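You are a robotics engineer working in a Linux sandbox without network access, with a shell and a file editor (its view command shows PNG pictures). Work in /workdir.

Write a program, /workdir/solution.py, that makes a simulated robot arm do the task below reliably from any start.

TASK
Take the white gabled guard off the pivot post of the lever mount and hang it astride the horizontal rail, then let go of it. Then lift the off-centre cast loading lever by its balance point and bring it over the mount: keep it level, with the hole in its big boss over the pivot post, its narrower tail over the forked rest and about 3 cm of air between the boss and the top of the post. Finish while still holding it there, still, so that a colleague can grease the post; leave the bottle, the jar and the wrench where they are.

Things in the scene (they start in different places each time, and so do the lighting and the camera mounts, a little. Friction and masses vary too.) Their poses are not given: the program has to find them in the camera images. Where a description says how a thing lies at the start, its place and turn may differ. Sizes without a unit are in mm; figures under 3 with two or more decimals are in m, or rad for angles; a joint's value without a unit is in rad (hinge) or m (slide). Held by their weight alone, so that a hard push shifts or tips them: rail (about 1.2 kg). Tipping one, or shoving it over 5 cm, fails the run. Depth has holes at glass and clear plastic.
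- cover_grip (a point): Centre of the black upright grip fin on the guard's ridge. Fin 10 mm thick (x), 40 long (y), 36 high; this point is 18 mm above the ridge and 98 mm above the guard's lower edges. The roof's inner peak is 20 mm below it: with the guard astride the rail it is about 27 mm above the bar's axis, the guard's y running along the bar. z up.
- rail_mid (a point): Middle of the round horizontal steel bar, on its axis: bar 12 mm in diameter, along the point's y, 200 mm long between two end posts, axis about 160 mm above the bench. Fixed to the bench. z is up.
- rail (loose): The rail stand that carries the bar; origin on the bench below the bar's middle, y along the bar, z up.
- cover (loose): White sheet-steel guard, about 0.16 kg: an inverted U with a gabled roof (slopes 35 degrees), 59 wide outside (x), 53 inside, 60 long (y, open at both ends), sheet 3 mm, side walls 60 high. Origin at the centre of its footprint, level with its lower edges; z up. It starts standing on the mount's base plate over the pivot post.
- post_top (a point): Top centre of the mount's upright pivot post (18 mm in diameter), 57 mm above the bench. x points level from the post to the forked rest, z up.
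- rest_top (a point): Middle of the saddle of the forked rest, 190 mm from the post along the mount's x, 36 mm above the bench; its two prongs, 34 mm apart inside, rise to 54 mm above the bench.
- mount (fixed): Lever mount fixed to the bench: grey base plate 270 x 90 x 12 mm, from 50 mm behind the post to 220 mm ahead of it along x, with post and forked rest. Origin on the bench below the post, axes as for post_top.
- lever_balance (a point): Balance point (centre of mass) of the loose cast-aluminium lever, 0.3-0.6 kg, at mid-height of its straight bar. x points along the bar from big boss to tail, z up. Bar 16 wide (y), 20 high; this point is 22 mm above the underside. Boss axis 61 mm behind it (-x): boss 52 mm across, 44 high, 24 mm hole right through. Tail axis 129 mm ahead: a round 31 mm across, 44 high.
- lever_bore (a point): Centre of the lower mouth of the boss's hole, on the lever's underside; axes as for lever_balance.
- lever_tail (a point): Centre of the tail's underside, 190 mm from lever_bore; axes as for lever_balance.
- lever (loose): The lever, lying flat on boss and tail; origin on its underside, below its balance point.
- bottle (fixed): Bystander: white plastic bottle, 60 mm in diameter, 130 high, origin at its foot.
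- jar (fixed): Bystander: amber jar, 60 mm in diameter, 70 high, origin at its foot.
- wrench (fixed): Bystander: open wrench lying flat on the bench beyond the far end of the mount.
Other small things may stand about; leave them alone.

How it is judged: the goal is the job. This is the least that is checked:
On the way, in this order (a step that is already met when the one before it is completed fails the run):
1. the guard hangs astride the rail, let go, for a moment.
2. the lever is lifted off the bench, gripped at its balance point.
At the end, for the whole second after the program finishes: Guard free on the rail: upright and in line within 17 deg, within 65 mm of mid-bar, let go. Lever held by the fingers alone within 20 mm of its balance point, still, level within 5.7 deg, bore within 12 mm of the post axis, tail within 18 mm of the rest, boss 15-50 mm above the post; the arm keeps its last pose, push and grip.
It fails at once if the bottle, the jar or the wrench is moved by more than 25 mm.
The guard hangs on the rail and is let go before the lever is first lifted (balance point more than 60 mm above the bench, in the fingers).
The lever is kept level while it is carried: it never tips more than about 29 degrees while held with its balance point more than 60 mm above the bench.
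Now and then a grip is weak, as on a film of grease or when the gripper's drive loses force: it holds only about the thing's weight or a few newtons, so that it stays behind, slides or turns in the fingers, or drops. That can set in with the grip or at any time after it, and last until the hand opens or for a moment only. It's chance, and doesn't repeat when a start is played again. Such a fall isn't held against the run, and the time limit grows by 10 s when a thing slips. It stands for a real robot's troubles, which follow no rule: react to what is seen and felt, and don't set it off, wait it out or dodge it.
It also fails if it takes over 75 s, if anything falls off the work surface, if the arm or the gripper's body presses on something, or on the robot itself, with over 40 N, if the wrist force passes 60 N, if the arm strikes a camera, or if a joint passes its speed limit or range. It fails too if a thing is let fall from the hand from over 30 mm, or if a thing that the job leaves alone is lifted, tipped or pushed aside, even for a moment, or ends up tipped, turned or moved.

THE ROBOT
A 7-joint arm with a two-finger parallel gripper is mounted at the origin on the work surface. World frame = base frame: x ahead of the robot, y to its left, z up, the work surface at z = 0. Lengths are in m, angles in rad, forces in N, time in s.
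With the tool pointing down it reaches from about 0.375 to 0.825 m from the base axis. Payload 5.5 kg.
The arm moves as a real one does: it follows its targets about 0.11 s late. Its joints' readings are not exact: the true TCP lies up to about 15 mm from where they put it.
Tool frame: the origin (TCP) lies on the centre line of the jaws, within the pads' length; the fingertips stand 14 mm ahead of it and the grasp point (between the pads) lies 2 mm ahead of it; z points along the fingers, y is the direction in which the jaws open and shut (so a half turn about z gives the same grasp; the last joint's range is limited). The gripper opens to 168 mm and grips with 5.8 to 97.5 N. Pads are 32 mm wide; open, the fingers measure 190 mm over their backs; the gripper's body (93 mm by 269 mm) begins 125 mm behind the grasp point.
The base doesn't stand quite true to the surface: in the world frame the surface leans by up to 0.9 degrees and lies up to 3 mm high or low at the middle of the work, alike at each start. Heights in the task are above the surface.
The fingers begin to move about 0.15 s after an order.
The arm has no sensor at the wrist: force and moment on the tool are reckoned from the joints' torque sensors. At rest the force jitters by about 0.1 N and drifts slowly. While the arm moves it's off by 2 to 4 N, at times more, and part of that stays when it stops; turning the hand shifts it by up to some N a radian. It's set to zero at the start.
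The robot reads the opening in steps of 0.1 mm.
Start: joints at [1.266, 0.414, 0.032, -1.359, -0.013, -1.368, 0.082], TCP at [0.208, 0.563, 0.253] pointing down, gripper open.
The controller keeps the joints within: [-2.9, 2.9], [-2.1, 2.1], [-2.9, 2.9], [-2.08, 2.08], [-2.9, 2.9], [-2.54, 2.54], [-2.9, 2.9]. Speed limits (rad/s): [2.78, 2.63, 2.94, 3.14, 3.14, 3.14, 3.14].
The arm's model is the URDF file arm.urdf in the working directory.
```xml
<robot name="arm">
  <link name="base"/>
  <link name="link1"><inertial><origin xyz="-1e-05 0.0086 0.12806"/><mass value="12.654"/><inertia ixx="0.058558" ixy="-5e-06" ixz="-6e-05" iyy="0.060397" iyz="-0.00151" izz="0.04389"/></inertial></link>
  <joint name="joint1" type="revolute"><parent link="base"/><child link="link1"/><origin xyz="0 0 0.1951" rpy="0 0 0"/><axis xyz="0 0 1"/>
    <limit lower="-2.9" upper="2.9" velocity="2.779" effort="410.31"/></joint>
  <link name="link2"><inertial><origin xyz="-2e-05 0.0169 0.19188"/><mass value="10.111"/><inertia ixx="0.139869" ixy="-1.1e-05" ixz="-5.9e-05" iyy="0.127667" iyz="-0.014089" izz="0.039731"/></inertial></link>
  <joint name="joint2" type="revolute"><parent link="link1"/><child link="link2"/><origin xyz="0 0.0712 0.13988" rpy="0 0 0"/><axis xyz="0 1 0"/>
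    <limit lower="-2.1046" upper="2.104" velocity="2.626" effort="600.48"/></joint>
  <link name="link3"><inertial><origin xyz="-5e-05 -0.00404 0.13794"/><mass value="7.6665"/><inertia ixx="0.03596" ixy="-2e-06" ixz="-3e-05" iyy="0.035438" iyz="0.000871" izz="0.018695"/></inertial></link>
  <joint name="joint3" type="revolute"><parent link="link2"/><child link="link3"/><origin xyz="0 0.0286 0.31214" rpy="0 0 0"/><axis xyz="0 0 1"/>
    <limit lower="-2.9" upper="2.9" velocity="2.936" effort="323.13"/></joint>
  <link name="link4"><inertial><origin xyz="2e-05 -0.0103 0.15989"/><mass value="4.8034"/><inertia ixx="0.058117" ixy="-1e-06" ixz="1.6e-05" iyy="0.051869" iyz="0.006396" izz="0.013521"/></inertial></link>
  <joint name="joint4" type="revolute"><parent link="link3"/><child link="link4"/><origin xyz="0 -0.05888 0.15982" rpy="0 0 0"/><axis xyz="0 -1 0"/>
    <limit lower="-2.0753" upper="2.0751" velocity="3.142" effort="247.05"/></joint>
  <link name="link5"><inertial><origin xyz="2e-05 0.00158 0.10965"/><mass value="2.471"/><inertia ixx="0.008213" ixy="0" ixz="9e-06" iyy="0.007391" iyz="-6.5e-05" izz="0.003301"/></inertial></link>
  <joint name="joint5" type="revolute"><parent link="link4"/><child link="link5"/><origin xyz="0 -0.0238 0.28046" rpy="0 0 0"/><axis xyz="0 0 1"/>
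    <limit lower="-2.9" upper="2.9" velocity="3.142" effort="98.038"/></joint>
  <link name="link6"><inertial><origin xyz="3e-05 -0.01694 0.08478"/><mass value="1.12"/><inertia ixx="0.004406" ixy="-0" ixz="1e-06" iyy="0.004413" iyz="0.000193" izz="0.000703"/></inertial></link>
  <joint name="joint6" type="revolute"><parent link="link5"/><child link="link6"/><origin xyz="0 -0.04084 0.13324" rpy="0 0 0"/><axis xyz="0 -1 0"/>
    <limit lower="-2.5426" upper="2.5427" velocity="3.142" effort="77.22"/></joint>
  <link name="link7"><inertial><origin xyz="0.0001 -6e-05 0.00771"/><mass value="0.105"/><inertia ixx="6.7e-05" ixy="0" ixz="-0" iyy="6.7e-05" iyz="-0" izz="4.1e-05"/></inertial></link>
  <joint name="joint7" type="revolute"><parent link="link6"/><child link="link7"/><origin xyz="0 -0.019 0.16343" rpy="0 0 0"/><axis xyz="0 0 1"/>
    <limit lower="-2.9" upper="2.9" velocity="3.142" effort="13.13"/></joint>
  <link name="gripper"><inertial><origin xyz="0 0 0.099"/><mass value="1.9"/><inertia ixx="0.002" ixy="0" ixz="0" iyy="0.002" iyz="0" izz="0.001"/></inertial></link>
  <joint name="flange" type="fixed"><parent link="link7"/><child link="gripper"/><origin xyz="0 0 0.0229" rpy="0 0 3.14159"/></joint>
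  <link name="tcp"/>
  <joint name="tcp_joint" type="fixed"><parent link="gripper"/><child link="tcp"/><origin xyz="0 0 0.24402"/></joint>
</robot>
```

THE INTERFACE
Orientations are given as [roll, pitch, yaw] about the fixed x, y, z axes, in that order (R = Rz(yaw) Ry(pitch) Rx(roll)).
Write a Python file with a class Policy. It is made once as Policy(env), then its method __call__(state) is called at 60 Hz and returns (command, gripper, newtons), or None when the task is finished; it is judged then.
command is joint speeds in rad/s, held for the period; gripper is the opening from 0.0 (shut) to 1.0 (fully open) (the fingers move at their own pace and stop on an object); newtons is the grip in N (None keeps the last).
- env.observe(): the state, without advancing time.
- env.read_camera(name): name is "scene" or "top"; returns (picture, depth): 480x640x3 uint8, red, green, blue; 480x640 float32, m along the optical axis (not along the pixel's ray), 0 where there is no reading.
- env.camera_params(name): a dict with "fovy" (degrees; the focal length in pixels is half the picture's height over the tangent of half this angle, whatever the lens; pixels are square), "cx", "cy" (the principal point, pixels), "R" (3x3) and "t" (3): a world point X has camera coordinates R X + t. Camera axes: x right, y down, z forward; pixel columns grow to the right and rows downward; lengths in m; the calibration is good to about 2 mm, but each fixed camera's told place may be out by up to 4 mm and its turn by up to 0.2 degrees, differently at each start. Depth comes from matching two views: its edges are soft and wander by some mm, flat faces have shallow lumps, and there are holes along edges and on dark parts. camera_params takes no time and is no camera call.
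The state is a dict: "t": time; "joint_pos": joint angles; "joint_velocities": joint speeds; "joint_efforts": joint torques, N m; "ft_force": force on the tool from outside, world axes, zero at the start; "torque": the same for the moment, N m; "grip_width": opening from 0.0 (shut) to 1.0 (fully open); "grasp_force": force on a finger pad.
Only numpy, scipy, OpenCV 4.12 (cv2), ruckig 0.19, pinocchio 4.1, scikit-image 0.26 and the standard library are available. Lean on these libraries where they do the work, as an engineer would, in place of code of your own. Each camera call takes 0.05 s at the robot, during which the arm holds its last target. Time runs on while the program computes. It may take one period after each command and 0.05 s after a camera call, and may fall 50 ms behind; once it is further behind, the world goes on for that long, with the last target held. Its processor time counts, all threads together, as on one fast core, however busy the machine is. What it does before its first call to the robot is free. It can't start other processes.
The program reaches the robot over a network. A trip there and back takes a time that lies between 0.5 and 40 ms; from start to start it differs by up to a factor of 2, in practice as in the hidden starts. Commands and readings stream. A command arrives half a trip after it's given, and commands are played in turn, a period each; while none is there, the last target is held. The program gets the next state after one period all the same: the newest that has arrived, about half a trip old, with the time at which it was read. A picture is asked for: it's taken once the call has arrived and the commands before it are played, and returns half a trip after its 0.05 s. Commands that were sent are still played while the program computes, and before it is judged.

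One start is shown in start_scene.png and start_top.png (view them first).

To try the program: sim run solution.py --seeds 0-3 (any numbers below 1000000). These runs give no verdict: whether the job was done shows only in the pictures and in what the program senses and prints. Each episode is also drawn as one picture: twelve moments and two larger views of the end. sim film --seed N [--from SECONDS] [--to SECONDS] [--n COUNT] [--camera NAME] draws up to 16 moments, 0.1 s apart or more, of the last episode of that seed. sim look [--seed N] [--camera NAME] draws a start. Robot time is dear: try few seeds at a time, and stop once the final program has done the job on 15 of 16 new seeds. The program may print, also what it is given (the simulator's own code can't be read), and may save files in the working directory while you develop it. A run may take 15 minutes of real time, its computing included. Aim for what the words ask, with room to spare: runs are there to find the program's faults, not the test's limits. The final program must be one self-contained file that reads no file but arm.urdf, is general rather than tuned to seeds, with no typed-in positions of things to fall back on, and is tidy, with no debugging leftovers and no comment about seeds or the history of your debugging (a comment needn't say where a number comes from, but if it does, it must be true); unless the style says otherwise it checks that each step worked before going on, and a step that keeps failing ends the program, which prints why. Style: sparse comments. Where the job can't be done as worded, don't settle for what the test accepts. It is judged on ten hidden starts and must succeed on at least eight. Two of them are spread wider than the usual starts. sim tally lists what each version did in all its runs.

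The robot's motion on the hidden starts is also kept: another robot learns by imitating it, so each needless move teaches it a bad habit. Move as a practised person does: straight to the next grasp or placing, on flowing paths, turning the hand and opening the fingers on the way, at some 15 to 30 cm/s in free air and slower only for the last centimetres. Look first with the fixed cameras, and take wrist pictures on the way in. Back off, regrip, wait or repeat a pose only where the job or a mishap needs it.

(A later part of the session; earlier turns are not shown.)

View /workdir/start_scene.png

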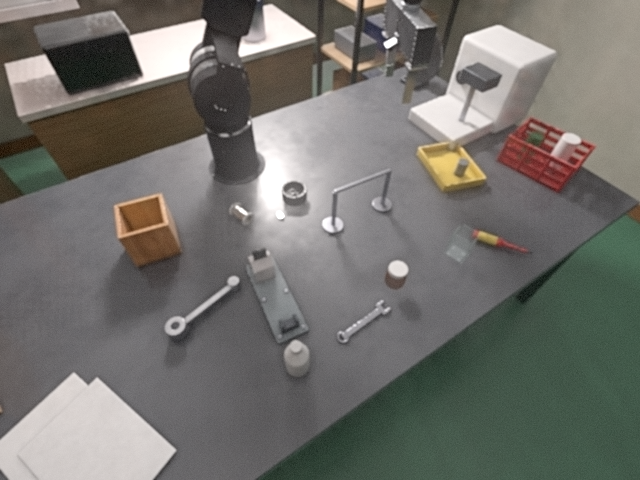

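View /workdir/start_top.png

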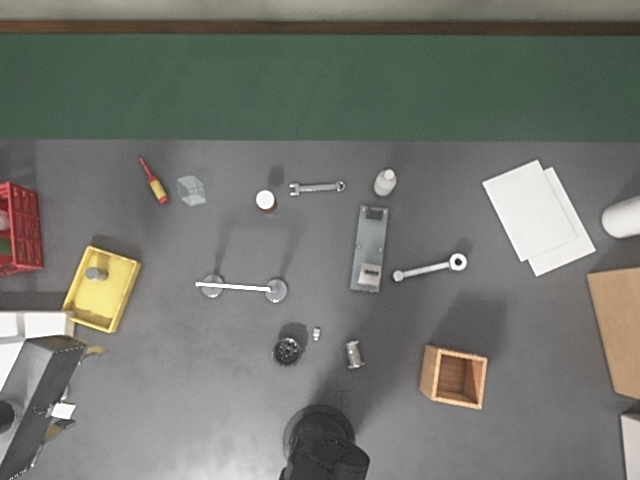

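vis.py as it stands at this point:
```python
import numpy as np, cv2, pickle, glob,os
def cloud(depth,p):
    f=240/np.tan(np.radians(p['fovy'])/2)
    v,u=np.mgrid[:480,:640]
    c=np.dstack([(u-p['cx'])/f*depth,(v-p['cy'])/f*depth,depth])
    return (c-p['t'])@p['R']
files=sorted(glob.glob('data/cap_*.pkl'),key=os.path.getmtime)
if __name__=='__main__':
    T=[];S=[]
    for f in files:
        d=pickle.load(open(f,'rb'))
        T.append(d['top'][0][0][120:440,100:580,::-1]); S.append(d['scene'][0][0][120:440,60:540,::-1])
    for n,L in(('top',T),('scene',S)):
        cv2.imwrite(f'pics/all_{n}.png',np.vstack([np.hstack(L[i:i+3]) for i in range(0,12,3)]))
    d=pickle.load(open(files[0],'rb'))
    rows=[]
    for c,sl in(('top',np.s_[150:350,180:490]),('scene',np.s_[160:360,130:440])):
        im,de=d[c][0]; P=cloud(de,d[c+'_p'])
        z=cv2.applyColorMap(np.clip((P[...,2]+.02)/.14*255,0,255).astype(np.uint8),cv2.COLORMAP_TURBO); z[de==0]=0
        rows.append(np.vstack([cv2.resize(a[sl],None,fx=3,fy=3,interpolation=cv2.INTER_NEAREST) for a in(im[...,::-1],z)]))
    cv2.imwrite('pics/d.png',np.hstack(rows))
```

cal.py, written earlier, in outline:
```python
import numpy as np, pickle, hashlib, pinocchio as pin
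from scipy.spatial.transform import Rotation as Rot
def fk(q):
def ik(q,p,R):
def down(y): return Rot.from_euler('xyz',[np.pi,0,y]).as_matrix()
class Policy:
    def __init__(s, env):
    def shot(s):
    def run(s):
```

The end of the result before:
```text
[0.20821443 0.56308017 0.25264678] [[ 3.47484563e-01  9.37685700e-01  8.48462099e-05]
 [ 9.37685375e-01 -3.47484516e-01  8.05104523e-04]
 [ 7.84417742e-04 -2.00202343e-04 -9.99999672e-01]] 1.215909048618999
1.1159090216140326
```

```bash
cd /workdir; sim run cal.py --seeds 0-2
```

```text
seed 0: ran (15.57 s, 0.17 s of it while the program computed)
  peaks (forces smoothed over 0.04 s; joint_speed as a share of its limit): {'wrist_N': 1.76, 'joint_speed': 0.62}
  printed:
    [0.20829362 0.5624185  0.25200548 1.21608168] [[ 3.47322635e-01  9.37745631e-01 -3.43606506e-04]
     [ 9.37745226e-01 -3.47322804e-01 -8.71788621e-04]
     [-9.36858346e-04 -1.94234402e-05 -9.99999561e-01]]
    [ 0.52  0.33  0.03 -1.5  -0.01 -1.3  -1.52]
    [ 0.06  0.19  0.03 -1.75 -0.01 -1.21 -1.48]
    [ 0.06  0.19  0.03 -1.75 -0.01 -1.21  0.1 ]
    [-0.35  0.53  0.03 -1.22 -0.02 -1.4   0.41]
    [-0.3   0.39  0.03 -1.44 -0.01 -1.3   1.31]
    [ 0.34  0.6   0.03 -1.12 -0.02 -1.42  2.4 ]
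seed 1: ran (15.55 s, 0.15 s of it while the program computed)
  peaks (forces smoothed over 0.04 s; joint_speed as a share of its limit): {'wrist_N': 1.75, 'joint_speed': 0.62}
  printed:
    [0.20829425 0.56241974 0.25200245 1.21608728] [[ 3.47317391e-01  9.37747574e-01 -3.42132956e-04]
     [ 9.37747171e-01 -3.47317559e-01 -8.69690419e-04]
     [-9.34378864e-04 -1.87756041e-05 -9.99999563e-01]]
    [ 0.52  0.33  0.03 -1.5  -0.01 -1.3  -1.52]
    [ 0.06  0.19  0.03 -1.75 -0.01 -1.21 -1.48]
    [ 0.06  0.19  0.03 -1.75 -0.01 -1.21  0.1 ]
    [-0.35  0.53  0.03 -1.22 -0.02 -1.4   0.41]
    [-0.3   0.39  0.03 -1.44 -0.01 -1.3   1.31]
    [ 0.34  0.6   0.03 -1.12 -0.02 -1.42  2.4 ]
seed 2: ran (15.46 s, 0.05 s of it while the program computed)
  peaks (forces smoothed over 0.04 s; joint_speed as a share of its limit): {'wrist_N': 1.75, 'joint_speed': 0.62}
  printed:
    [0.20829282 0.56242356 0.25200372 1.21609226] [[ 3.47312719e-01  9.37749306e-01 -3.37968717e-04]
     [ 9.37748907e-01 -3.47312883e-01 -8.64969629e-04]
     [-9.28505559e-04 -1.65148407e-05 -9.99999569e-01]]
    [ 0.52  0.33  0.03 -1.5  -0.01 -1.3  -1.52]
    [ 0.06  0.19  0.03 -1.75 -0.01 -1.21 -1.48]
    [ 0.06  0.19  0.03 -1.75 -0.01 -1.21  0.1 ]
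    [-0.35  0.53  0.03 -1.22 -0.02 -1.4   0.41]
    [-0.3   0.39  0.03 -1.44 -0.01 -1.3   1.31]
    [ 0.34  0.6   0.03 -1.12 -0.02 -1.42  2.4 ]
seed 0 drawn, picture: /workdir/pics/film_15_0.png
seed 1 drawn, picture: /workdir/pics/film_15_1.png
seed 2 drawn, picture: /workdir/pics/film_15_2.png
3 run
```

```bash
cd /workdir; cat > a2.py <<'E'
from vis import *
from cal import fk
sh,log=pickle.load(open('data/cal_1338c4.pkl','rb'))
T=[];S=[]
for d in sh[1:]:
    T.append(d['top'][0][0][100:440,100:540,::-1]); S.append(d['scene'][0][0][20:360,90:530,::-1])
cv2.imwrite('pics/d.png',np.vstack([np.hstack(T[:3]),np.hstack(S[:3]),np.hstack(T[3:]),np.hstack(S[3:])]))
for st,q,r in log[100:520:8]:
    if r is not None: print(round(st['t'],2),r[1],round(st['grip_width']*168,1),round(st['grasp_force'],1),np.round(st['ft_force'],1),np.round((fk(q)[0]-fk(st['joint_pos'])[0])*1000,1))
# tool frame clouds
rows=[]
for name in('4e0cbc','1338c4','5bc69b'):
  sh,log=pickle.load(open(f'data/cal_{name}.pkl','rb'))
  ims=[np.zeros((460,440,3),np.uint8) for i in range(3)]
  for d in sh[1:]:
    p,R=fk(d['state']['joint_pos'])
    for c,col in(('top',(0,0,255)),('scene',(0,255,0))):
        P=(cloud(d[c][0][1],d[c+'_p']).reshape(-1,3)-p)@R
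        P=P[(np.abs(P[:,0])<.14)&(np.abs(P[:,1])<.16)&(P[:,2]<.03)&(P[:,2]>-.28)]*1300
        for im,(a,b,o) in zip(ims,((0,2,400),(1,2,400),(1,0,230))):
            u=(P[:,a]+220).astype(int);v=(P[:,b]+o).astype(int)
            im[v,u]=np.minimum(255,im[v,u]+np.array(col)*.4)
  rows.append(np.hstack(ims))
cv2.imwrite('pics/e.png',np.vstack(rows))
E
python3 a2.py
```

View /workdir/pics/d.png

View /workdir/pics/e.png

View /workdir/pics/film_15_1.png

```text
1.87 1 168.1 0.0 [3.2 3.4 0.5] [ 16.8 -15.4  -2.4]
2.0 1 168.1 0.0 [3.2 3.8 1.3] [10.3 -9.7 -1.8]
2.13 1 168.1 0.0 [ 1.9  3.8 -0.3] [ 4.3 -4.5 -1.4]
2.27 1 168.1 0.0 [ 3.   4.8 -0.2] [ 0.8 -0.6 -1.3]
2.4 1 168.1 0.0 [ 2.1  6.1 -0.4] [-0.4  0.1 -1.1]
2.53 1 168.1 0.0 [ 1.5  6.  -0.6] [-0.4  0.1 -0.8]
2.67 1 168.1 0.0 [ 1.6  5.9 -0.7] [-0.3 -0.2 -0.7]
3.01 0.4 168.1 0.0 [ 1.3  6.1 -0.8] [-0.2 -0.5 -0.5]
3.14 0.4 165.5 0.0 [ 1.4  7.  -0.8] [-0.7 -4.9 -0.9]
3.27 0.4 140.7 0.0 [3.2 6.5 0.2] [ -1.4 -13.8  -0.8]
3.41 0.4 111.7 0.0 [2.9 6.2 0.4] [ -1.1 -22.6  -0.4]
3.54 0.4 82.5 0.0 [ 2.6  5.6 -1.3] [ -1.9 -30.4  -2.3]
3.67 0.4 68.2 0.0 [ 1.7  4.9 -1. ] [ -2.5 -35.1  -3.4]
3.81 0.4 67.3 0.0 [ 1.3  4.4 -0.5] [ -2.4 -35.4  -3.7]
3.94 0.4 67.2 0.0 [2.2 2.6 0.5] [ -2.  -31.1  -3.7]
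4.08 0.4 67.2 0.0 [ 1.9  3.6 -0.9] [ -1.3 -22.9  -3.1]
4.21 0.4 67.2 0.0 [ 1.8  1.1 -1.6] [ -0.4 -12.7  -2.3]
4.34 0.4 67.2 0.0 [-0.1  2.  -1. ] [ 0.1 -3.7 -1.3]
4.47 0.4 67.2 0.0 [ 0.9  0.8 -0.8] [-0.1  0.1 -0.7]
4.61 0.4 67.2 0.0 [ 0.9  1.7 -0.7] [-0.3  0.1 -0.7]
4.74 0.4 67.2 0.0 [ 1.   1.7 -0.8] [-0.4  0.1 -0.7]
4.88 0 67.2 0.0 [ 1.   1.8 -0.4] [-0.4  0.  -0.7]
5.21 0 67.2 0.0 [1.2 2.1 0.2] [-0.2  0.1 -0.5]
5.34 0 50.3 0.0 [1.1 2.3 0.5] [-0.2  0.1 -0.5]
5.47 0 21.8 0.0 [ 1.1  1.7 -0.2] [-0.2  0.1 -0.5]
5.61 0 1.9 0.0 [-0.1  2.  -0.4] [-0.2  0.1 -0.5]
5.74 0 0.5 0.0 [-0.2  0.4  1.2] [-0.2  0.1 -0.5]
5.88 0 0.5 0.0 [-1.4  1.1 -0.1] [-0.2  0.1 -0.5]
6.01 0 0.5 0.0 [-2.5 -0.  -0.4] [-0.2  0.1 -0.5]
6.14 0 0.5 0.0 [-4.6  0.3 -0.7] [-0.2  0.1 -0.5]
6.28 0 0.5 0.0 [-5.3  0.2 -1.1] [-0.2  0.1 -0.5]
6.41 0 0.5 0.0 [-5.7  0.9  0.6] [-0.2  0.1 -0.5]
6.54 0 0.5 0.0 [-4.1  1.1 -0.2] [-0.2  0.1 -0.5]
6.67 0 0.5 0.0 [-4.2  1.5  0.3] [-0.2  0.1 -0.5]
6.81 0 0.5 0.0 [-4.2  1.5  0.3] [-0.2  0.1 -0.5]
6.94 0 0.5 0.0 [-4.2  1.6  0.2] [-0.2  0.1 -0.5]
7.28 0.4 0.5 0.0 [-4.2  1.4  0.3] [ 0.1 -0.6 -0.5]
7.41 0.4 7.9 0.0 [-4.8  2.2  1. ] [ 3.3 -7.1  0.1]
7.54 0.4 35.0 0.0 [-7.   3.1 -0.7] [  6.9 -17.5   0.7]
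7.67 0.4 62.1 0.0 [-6.2  2.4  0.2] [ 10.2 -26.5   0.9]
7.81 0.4 66.9 0.0 [-6.8  2.2  0.1] [ 13.9 -33.9   1.7]
7.94 0.4 67.2 0.0 [-5.6  1.9  0.9] [ 15.7 -37.9   2. ]
8.07 0.4 67.2 0.0 [-6.6  4.1  0.4] [ 15.3 -36.6   2.1]
8.21 0.4 67.2 0.0 [-7.1  3.  -0.4] [ 13.  -30.8   2.2]
8.34 0.4 67.2 0.0 [-7.2  1.4 -0.6] [  9.  -21.7   2.3]
8.47 0.4 67.2 0.0 [-7.   2.5  0.7] [  4.4 -11.4   2.3]
8.61 0.4 67.2 0.0 [-7.8  3.6 -0.1] [ 0.7 -2.7  2. ]
8.74 0.4 67.2 0.0 [-7.5  4.1  0.5] [-0.3  0.1  0.8]
8.88 0.4 67.2 0.0 [-8.4  4.   0.4] [0.2 0.2 0.5]
9.01 0.4 67.2 0.0 [-8.2  4.  -0. ] [0.3 0.4 0.3]
9.35 1 67.2 0.0 [-8.1  3.7  0.3] [ 0.   0.6 -0.1]
9.48 1 68.0 0.0 [-7.7  3.3  0.1] [-0.7  1.4 -0.2]
9.62 1 91.0 0.0 [-7.1  4.1  1.3] [-3.2  3.4 -1.9]
```

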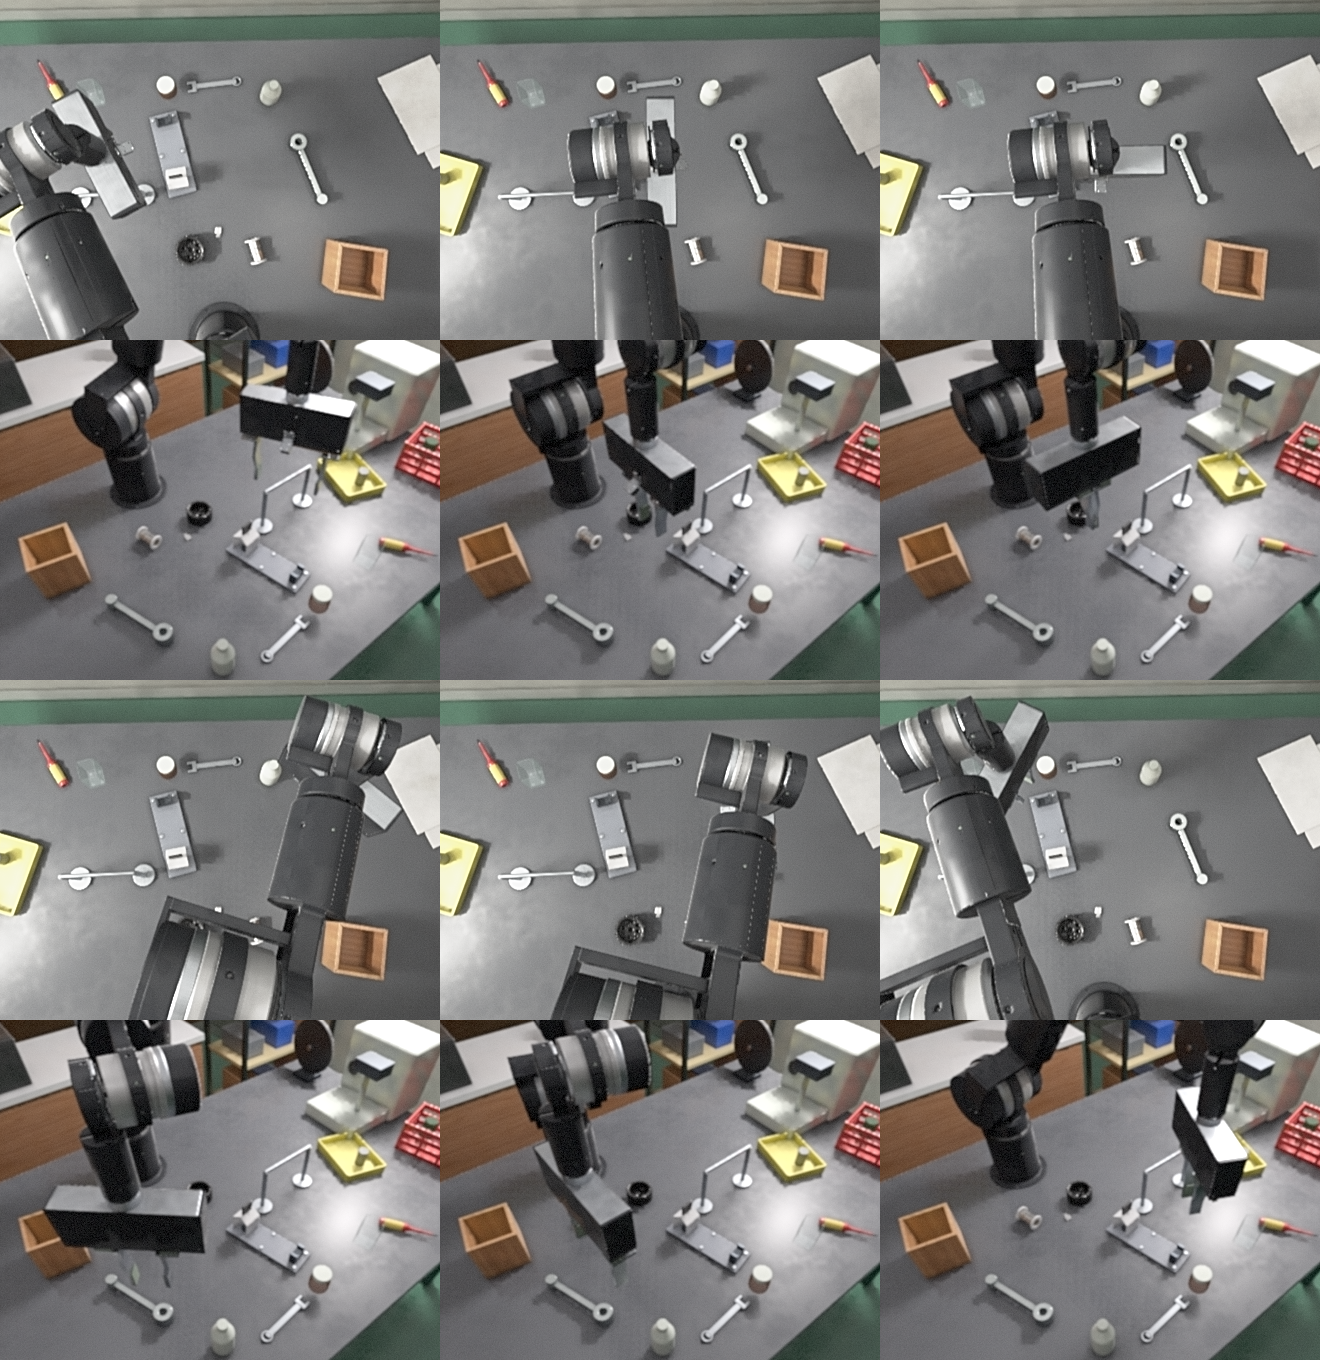

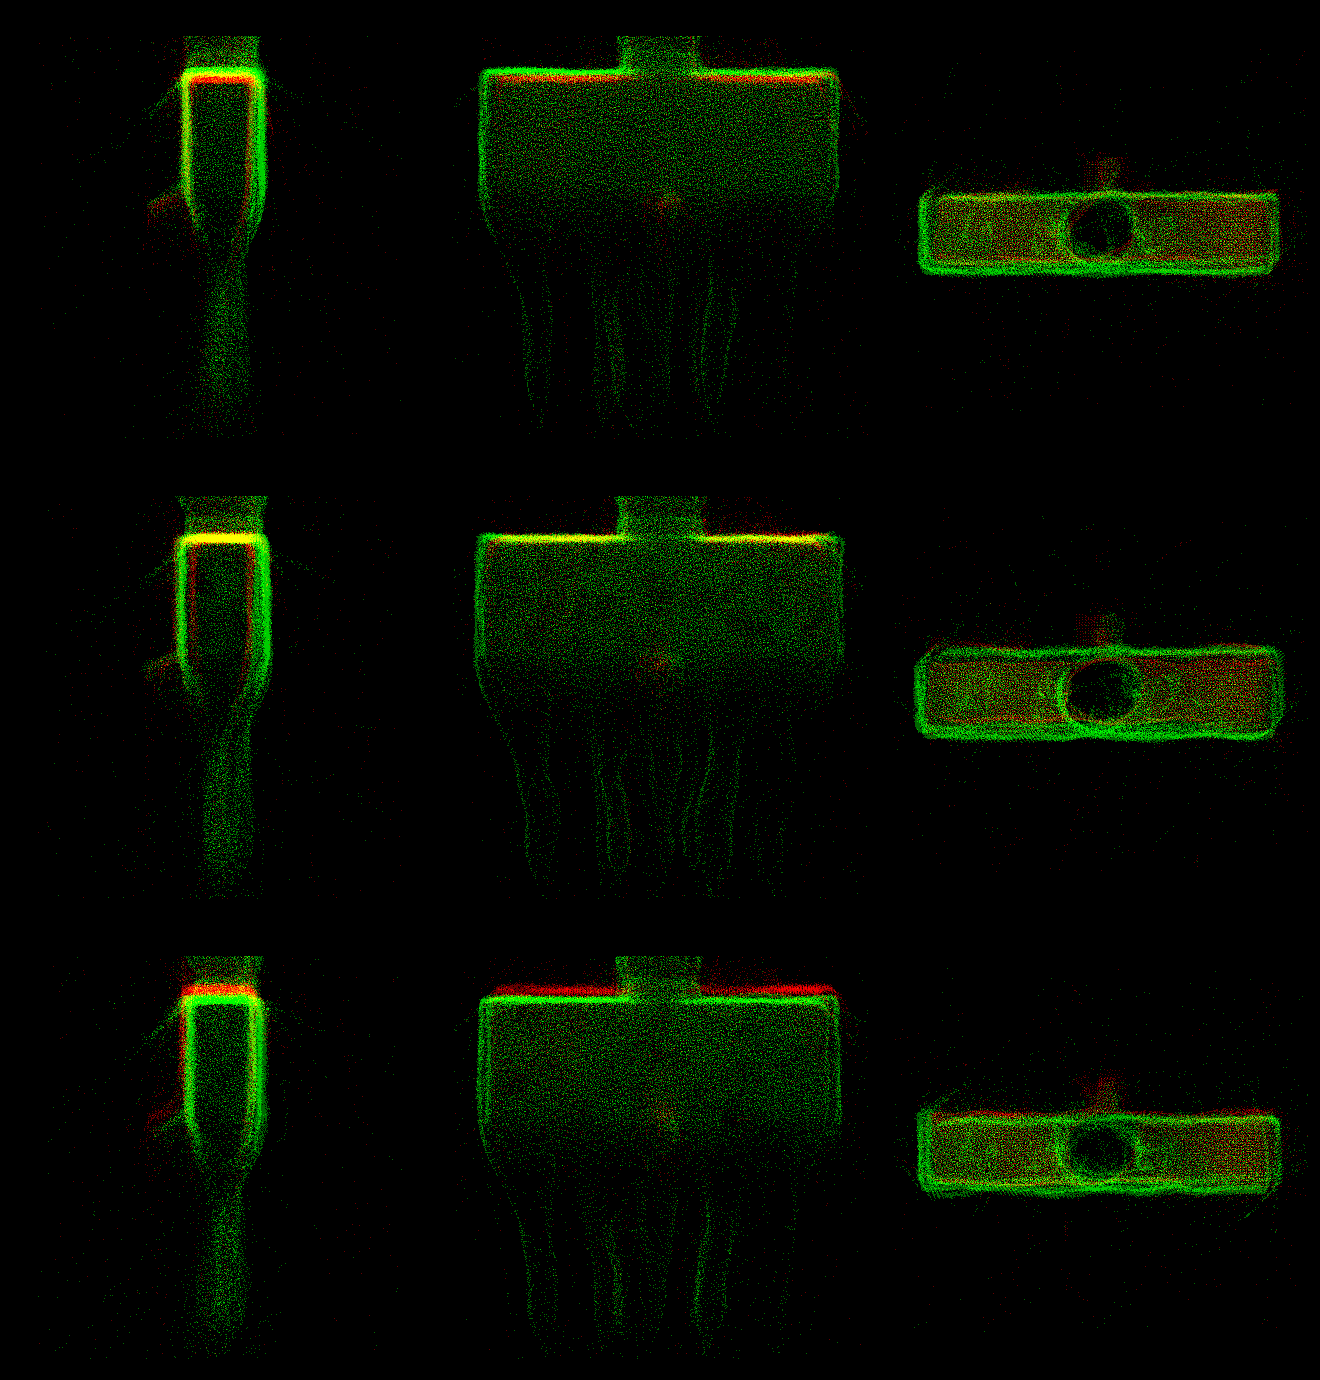

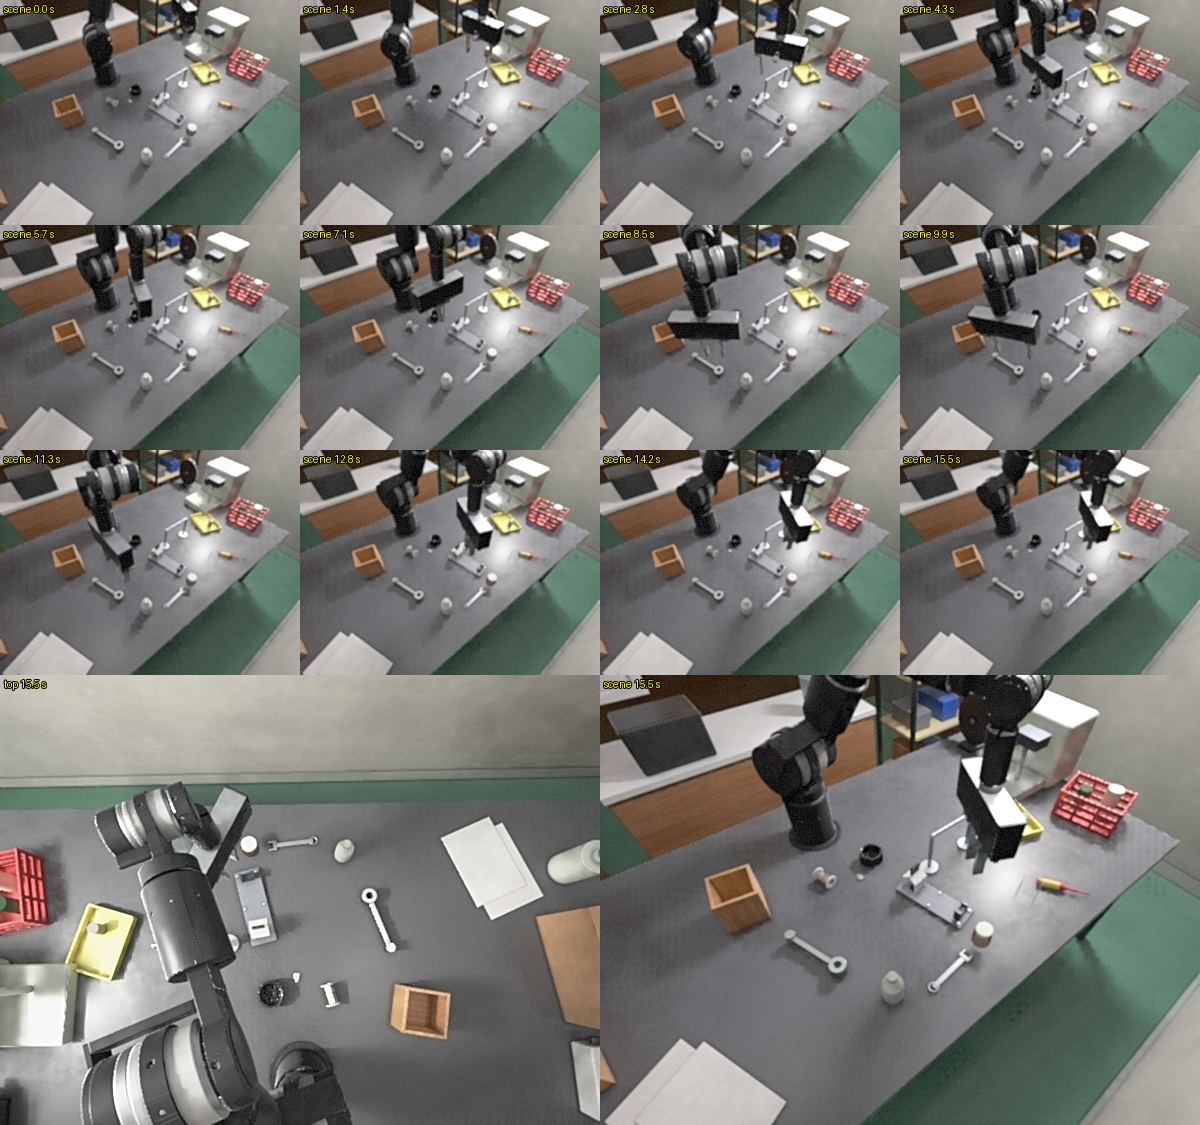

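```bash
cd /workdir; cat > percept.py <<'E'
import cv2
import numpy as np
import pinocchio as pin
from scipy.optimize import least_squares
from scipy.spatial.transform import Rotation

cv2.setNumThreads(1)

UP = np.array([0.0, 0.0, 1.0])
MIDDLE = np.array([0.55, 0.0, 0.0])
CELL = 0.005
GRID_ORIGIN = np.array([0.1, -0.7])
GRID_SHAPE = (180, 280)


def pose(xyz=(0, 0, 0), rotvec=(0, 0, 0)):
    T = np.eye(4)
    T[:3, :3] = pin.exp3(np.asarray(rotvec, float))
    T[:3, 3] = xyz
    return T


def apply(T, points):
    return np.asarray(points) @ T[:3, :3].T + T[:3, 3]


def local(T, points):
    return (np.asarray(points) - T[:3, 3]) @ T[:3, :3]


def heading(T):
    return np.arctan2(T[1, 0], T[0, 0])


def tilt(T):
    return np.arccos(np.clip(T[2, 2], -1, 1))


# Shapes, as signed distances from points given in the thing's own frame.

def solid(*sides):
    sides = np.array(sides)
    return np.sqrt((np.maximum(sides, 0) ** 2).sum(0)) + np.minimum(sides.max(0), 0)


def box(p, centre, size):
    return solid(*(abs(p[:, i] - centre[i]) - size[i] / 2 for i in range(3)))


def column(p, x, y, diameter, bottom, top):
    return solid(np.hypot(p[:, 0] - x, p[:, 1] - y) - diameter / 2,
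                 abs(p[:, 2] - (top + bottom) / 2) - (top - bottom) / 2)


def guard_shape(p):
    """Origin at the centre of the fin."""
    x, z, slope = abs(p[:, 0]), p[:, 2], np.radians(35)
    outline = np.maximum(x - 0.0295, x * np.sin(slope) + (z + 0.018) * np.cos(slope))
    sheet = solid(abs(outline + 0.0015) - 0.0015, abs(p[:, 1]) - 0.03, -0.098 - z)
    return np.minimum(sheet, box(p, (0, 0, 0), (0.01, 0.04, 0.036)))


def lever_shape(p):
    """Origin at the balance point."""
    boss = solid(abs(np.hypot(p[:, 0] + 0.061, p[:, 1]) - 0.019) - 0.007, abs(p[:, 2]) - 0.022)
    return np.minimum.reduce([boss, column(p, 0.129, 0, 0.031, -0.022, 0.022),
                              box(p, (0.042, 0, 0), (0.164, 0.016, 0.02))])


def mount_shape(p):
    p = np.c_[p[:, 0], abs(p[:, 1]), p[:, 2]]
    return np.minimum.reduce([box(p, (0.085, 0, 0), (0.27, 0.09, 0.024)),
                              column(p, 0, 0, 0.018, 0, 0.057),
                              box(p, (0.19, 0, 0.018), (0.022, 0.05, 0.036)),
                              box(p, (0.19, 0.021, 0.027), (0.022, 0.008, 0.054))])


def covered_mount_shape(p):
    return np.minimum(mount_shape(p), column(p, 0, 0, 0.066, 0, 0.09))


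def rail_shape(p):
    """Origin on the axis of the bar, at its middle."""
    p = np.c_[p[:, 0], abs(p[:, 1]), p[:, 2]]
    bar = solid(np.hypot(p[:, 0], p[:, 2]) - 0.006, p[:, 1] - 0.106)
    return np.minimum.reduce([bar, column(p, 0, 0.1, 0.016, -0.16, 0.006),
                              column(p, 0, 0.1, 0.07, -0.17, -0.152)])


BODY=[0.058,0.269,0.244,0.03]
def hand_shape(p):
    """The gripper's housing and the wrist above it, in the tool frame."""
    return np.minimum(box(p, (0, 0, -BODY[2]+0.06), (BODY[0], BODY[1], 0.12)),
                      column(p, 0, 0, 2*BODY[3], -0.4, -0.2))


def fit(shape, points, guess, spread, reach=0.02, bench=True, count=1200):
    """Refine a pose; spread is its prior along and about the bench axes, 0 where it is fixed."""
    points = points[np.linalg.norm(points - guess[:3, 3], axis=1) < 0.35]
    points = points[shape(local(guess, points)) < reach]
    points = points[np.linspace(0, len(points) - 1, min(count, len(points))).astype(int)]
    spread = np.array(spread, float)
    free = spread > 0

    def moved(x):
        step = np.zeros(6)
        step[free] = x * spread[free]
        T = pose(guess[:3, 3] + step[:3], step[3:])
        T[:3, :3] = T[:3, :3] @ guess[:3, :3]
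        return T

    def errors(x):
        gap = shape(local(moved(x), points))
        if bench:
            gap = np.minimum(gap, points[:, 2])
        gap = gap / 0.004
        return np.r_[gap / (1 + gap ** 2) ** 0.25, x]

    return moved(least_squares(errors, np.zeros(free.sum()), method="lm", ftol=1e-4, max_nfev=60).x)


class Camera:
    """A fixed camera whose points are given in the bench frame: z is the height above the bench."""

    def __init__(self, params, depth):
        focal = 240 / np.tan(np.radians(params["fovy"]) / 2)
        v, u = np.mgrid[:480, :640]
        rays = np.dstack([(u - params["cx"]) / focal, (v - params["cy"]) / focal, np.ones(u.shape)])
        R = np.array(params["R"])
        self.rays = rays @ R
        self.origin = -R.T @ np.array(params["t"])

        p = self.origin + (self.rays[::4, ::4] * depth[::4, ::4, None]).reshape(-1, 3) - MIDDLE
        p = p[(abs(p) < (0.28, 0.5, 0.04)).all(1)]
        A = np.c_[p[:, :2], np.ones(len(p))]
        plane = np.array([0, 0, np.median(p[:, 2])])
        for band in (0.015, 0.008, 0.005):
            flat = abs(A @ plane - p[:, 2]) < band
            plane = np.linalg.lstsq(A[flat], p[flat, 2], rcond=None)[0]
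        self.lean = np.array([plane[1], -plane[0], 0])
        level = pin.exp3(-self.lean)
        self.origin = MIDDLE + level @ (self.origin - MIDDLE)
        # The bench's apparent height is mostly an error in the depth's scale.
        self.rays = self.rays @ level.T * self.origin[2] / (self.origin[2] - plane[2])
        self.K=np.array([[focal,0,params['cx']],[0,focal,params['cy']],[0,0,1]]); self.R=R@level.T

    def points(self, depth):
        p = self.origin + self.rays[depth > 0] * depth[depth > 0, None]
        return p[(p[:, 0] > 0.1) & (p[:, 0] < 1.0) & (abs(p[:, 1]) < 0.7) & (p[:, 2] > -0.02)]


def height_map(points):
    cells = ((points[:, :2] - GRID_ORIGIN) / CELL).round().astype(int)
    inside = ((cells >= 0) & (cells < GRID_SHAPE)).all(1)
    heights = np.zeros(GRID_SHAPE, np.float32)
    np.maximum.at(heights, tuple(cells[inside].T), points[inside, 2].astype(np.float32))
    return heights


class Template:
    """A shape's relief seen from above, at every heading."""

    def __init__(self, shape, height, radius, floor, ceiling, turns=48):
        self.height, self.floor, self.ceiling = height, floor, ceiling
        self.half = n = int(radius / CELL)
        axis, levels = np.arange(-n, n + 1) * CELL, np.arange(0, 0.18, 0.002)
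        grid = np.stack(np.meshgrid(axis, axis, levels - height, indexing="ij"), -1)
        filled = shape(grid.reshape(-1, 3)).reshape(grid.shape[:3]) < 0.002
        relief = self.squash((filled * levels).max(2).astype(np.float32))
        mask = cv2.dilate((relief > 0.05).astype(np.float32), np.ones((5, 5), np.uint8))
        self.energy = (relief ** 2).sum()
        self.views = []
        for yaw in np.arange(turns) * 2 * np.pi / turns:
            M = cv2.getRotationMatrix2D((n, n), np.degrees(yaw), 1)
            self.views.append((yaw, *(cv2.warpAffine(a, M, a.shape) for a in (relief, mask))))

    def squash(self, heights):
        return cv2.GaussianBlur(np.clip((heights - self.floor) / (self.ceiling - self.floor), 0, 1), (0, 0), 1)

    def find(self, heights):
        relief = self.squash(heights)
        best = (np.inf,)
        for yaw, view, mask in self.views:
            cost = cv2.matchTemplate(relief, view, cv2.TM_SQDIFF, mask=mask)
            low, _, (j, i), _ = cv2.minMaxLoc(cost)
            best = min(best, (low / self.energy, yaw, i, j))
        cost, yaw, i, j = best
        xy = GRID_ORIGIN + (np.array([i, j]) + self.half) * CELL
        return pose((*xy, self.height), yaw * UP), cost
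E
cat > a3.py <<'E'
from percept import *
from vis import files
import pickle,time
TM=Template(covered_mount_shape,0,.24,.003,.025);TL=Template(lever_shape,.022,.16,.01,.06);TR=Template(rail_shape,.16,.13,.09,.15,24);TG=Template(guard_shape,.11,.055,.06,.13,24)
FL=(.02,.02,0,0,0,.2)
acc={k:[] for k in 'MLRG'}
np.set_printoptions(precision=1,suppress=True,linewidth=170)
ov=[]
def surf(shape,ext):
    p=np.random.uniform(-1,1,(300000,3))*ext; return p[abs(shape(p))<.0004]
for f in files:
    d=pickle.load(open(f,'rb')); t0=time.time()
    C={c:Camera(d[c+'_p'],d[c][0][1]) for c in('top','scene')}
    P={c:C[c].points(d[c][0][1]) for c in C}; t1=time.time()
    H=height_map(np.vstack(list(P.values())))
    m,cm=TM.find(H);l,cl=TL.find(H);r,cr=TR.find(H)
    H2=H.copy(); ij=((m[:2,3]-GRID_ORIGIN)/CELL).astype(int); mk=np.zeros_like(H); cv2.circle(mk,(int(ij[1]),int(ij[0])),14,1,-1)
    g,cg=TG.find(H*mk); t2=time.time()
    print(f[-10:-4],np.array([cm,cl,cr,cg])*100,'mount',m[:2,3]*1e3,np.degrees(heading(m)).round(),'lever',l[:2,3]*1e3,'rail',r[:2,3]*1e3,np.degrees(heading(r)).round())
    s=''
    for k,sh,T0,sp in(('M',mount_shape,m,FL),('L',lever_shape,l,FL),('R',rail_shape,r,(.02,.02,.01,0,0,.2)),('G',guard_shape,g,FL)):
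        Ts=[]
        for c in C:
            p=P[c]
            if k=='M': p=p[guard_shape(local(g,p))>.012]
            if k=='G': p=p[p[:,2]>.03]
            T=fit(sh,p,T0,sp); Ts.append(T)
            q=local(T,P[c]); acc[k].append((c,q[sh(q)<.025]))
        s+=f' {k} {np.r_[(Ts[1]-Ts[0])[:3,3]*1e3,np.degrees(heading(np.linalg.inv(Ts[0])@Ts[1]))]}'
        if k=='R': s+=f' z{Ts[0][2,3]*1e3:.0f}'
        if k=='M': Mt=Ts[0]
        if k=='G': s+=f' rel{local(Mt,Ts[0][:3,3])[:2]*1e3} {np.degrees(heading(np.linalg.inv(Mt)@Ts[0])):.0f}'
    print('   ',s,np.array([t1-t0,t2-t1])*1e3)
rows=[]
for k in acc:
    ims=[np.zeros((330,620,3),np.uint8) for i in range(3)]
    for c,q in acc[k]:
        if k=='R': q=q[:,[1,0,2]]+[0,0,.08]
        if k=='M': q=q-[.085,0,0]
        col=(0,0,90) if c=='top' else (0,90,0)
        sc=1600 if k=='R' else 2000
        for n,(im,(a,b)) in enumerate(zip(ims,((0,1),(0,2),(1,2)))):
            qq=q if n or k in 'G' else q[q[:,2]>{'M':.02,'L':-.01,'R':-.074}[k]]
            u=(qq[:,a]*sc+310).astype(int).clip(0,619);v=(165-qq[:,b]*sc).astype(int).clip(0,329)
            im[v,u]=np.minimum(255,im[v,u]+np.array(col))
    rows.append(np.hstack(ims))
cv2.imwrite('pics/e.png',np.vstack(rows))
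E
OMP_NUM_THREADS=1 python3 a3.py
```

View /workdir/pics/e.png

```text
1338c4 [16.9 17.9 21.5  3.4] mount [480. 135.] 15.0 lever [ 530. -265.] rail [425. 350.] 0.0
     M [ 4.7 -9.2  0.   1.1] L [ 4.9 -7.   0.  -0.6] R [ 0.  -6.7  0.1 -0.6] z162 G [ 3.2 -7.7  0.   3.6] rel[1.5 4.7] 177 [ 37.1 467.9]
4e0cbc [18.6 14.5 47.4  4.3] mount [470. -60.] -15.0 lever [495. 260.] rail [ 525. -365.] 165.0
     M [-8.1  4.1  0.  -1.1] L [-11.2   7.5   0.    0.9] R [-11.7   2.8  -1.6  -1.3] z162 G [-5.1  5.2  0.  -2.1] rel[0.6 3.7] 10 [ 35.5 481.8]
640c0b [14.4  6.5 18.7  4.3] mount [465. -65.] 0.0 lever [605. 190.] rail [ 470. -370.] 0.0
     M [0.1 3.2 0.  0.7] L [-1.2 -0.7  0.  -2.4] R [-1.2  6.8  0.6  1.3] z161 G [ 0.8  8.2  0.  -5.3] rel[-1.  -4.1] 168 [ 33.6 461.7]
860be6 [11.6 10.4 18.9  5.5] mount [425.  95.] -8.0 lever [530. 285.] rail [ 385. -220.] 165.0
     M [-0.5 -3.4  0.   1.6] L [-3.  -1.3  0.   0.6] R [-3.4  0.7 -0.8  1.1] z162 G [-0.5 -1.6  0.   3. ] rel[-2.4 -1.9] 161 [ 32.9 457.2]
d90341 [15.1 15.6 43.2  3.2] mount [470. -65.] -15.0 lever [ 475. -320.] rail [ 260. -395.] 165.0
     M [-5.7 -2.6  0.   1.1] L [-6.1 -3.8  0.   0.4] R [12.6 29.5  0.1 -3.5] z153 G [-3.  -2.2  0.   3. ] rel[-1.   0.2] 167 [ 33.9 475.4]
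5bc69b [14.  11.9 42.1  5.7] mount [480. -30.] -15.0 lever [355. 355.] rail [ 475. -350.] 165.0
     M [-4.   5.2  0.   0. ] L [-4.6  2.8  0.   0.9] R [-10.3   6.9   0.1  -0.3] z161 G [-4.5  1.4  0.   6.1] rel[0.  2.5] 159 [ 37.1 476.5]
480708 [14.9  8.8 10.6  6.3] mount [470. 110.] -8.0 lever [435. 345.] rail [ 530. -290.] 15.0
     M [2.3 1.6 0.  1. ] L [1.6 3.  0.  0.1] R [-1.6 -2.5 -0.4 -0.1] z162 G [ 5.7  4.2  0.  -4.5] rel[2.3 1.2] 173 [ 35.7 463. ]
fe5d12 [16.5 14.7 42.4  4.6] mount [495.  90.] -8.0 lever [ 520. -320.] rail [480. 320.] -15.0
     M [-8.9 -0.2  0.   1.7] L [-4.8  5.   0.  -0.3] R [-8.6  7.5 -0.9 -0.3] z161 G [-3.4 10.1  0.  -6.2] rel[-4.1 -1.4] -160 [ 34.9 472.6]
7602e2 [15.6  6.1 26.8  6.2] mount [440.  85.] 7.0 lever [465. 375.] rail [ 440. -370.] 165.0
     M [ 6.6 -2.2  0.   1.8] L [ 4.6  1.   0.  -1.2] R [1.8 7.3 2.4 1.1] z160 G [8.4 3.8 0.  5.6] rel[3.  1.2] -6 [ 33.8 481.6]
45ec62 [15.  12.  43.8  3.8] mount [445.  20.] 7.0 lever [510. 270.] rail [ 480. -260.] 165.0
     M [-3.4  5.2  0.  -0.2] L [-9.   4.   0.  -0.1] R [-12.7  15.6  -2.    0.2] z162 G [-6.6  5.3  0.  10.2] rel[1.7 4.9] 15 [ 35.6 482.9]
7e8373 [13.6  8.1 44.4  5.9] mount [450.  15.] -8.0 lever [ 595. -270.] rail [465. 330.] 165.0
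     M [3.2 3.9 0.  1.8] L [0.2 3.8 0.  0. ] R [-2.6  2.8 -0.8 -0.7] z162 G [0.2 6.7 0.  3.3] rel[ 2.8 -0.9] 19 [ 38.3 482.7]
0aa331 [12.8  8.5 24.4  4.9] mount [415. -85.] -15.0 lever [ 395. -345.] rail [510. 395.] 0.0
     M [ 3.3 -2.9  0.   0.5] L [ 3.6  1.4  0.  -0.1] R [-0.5  3.  -0.5 -0.6] z162 G [ 5.7 -3.3  0.  -1. ] rel[-3.2  2.4] 161 [ 35.1 467. ]
```

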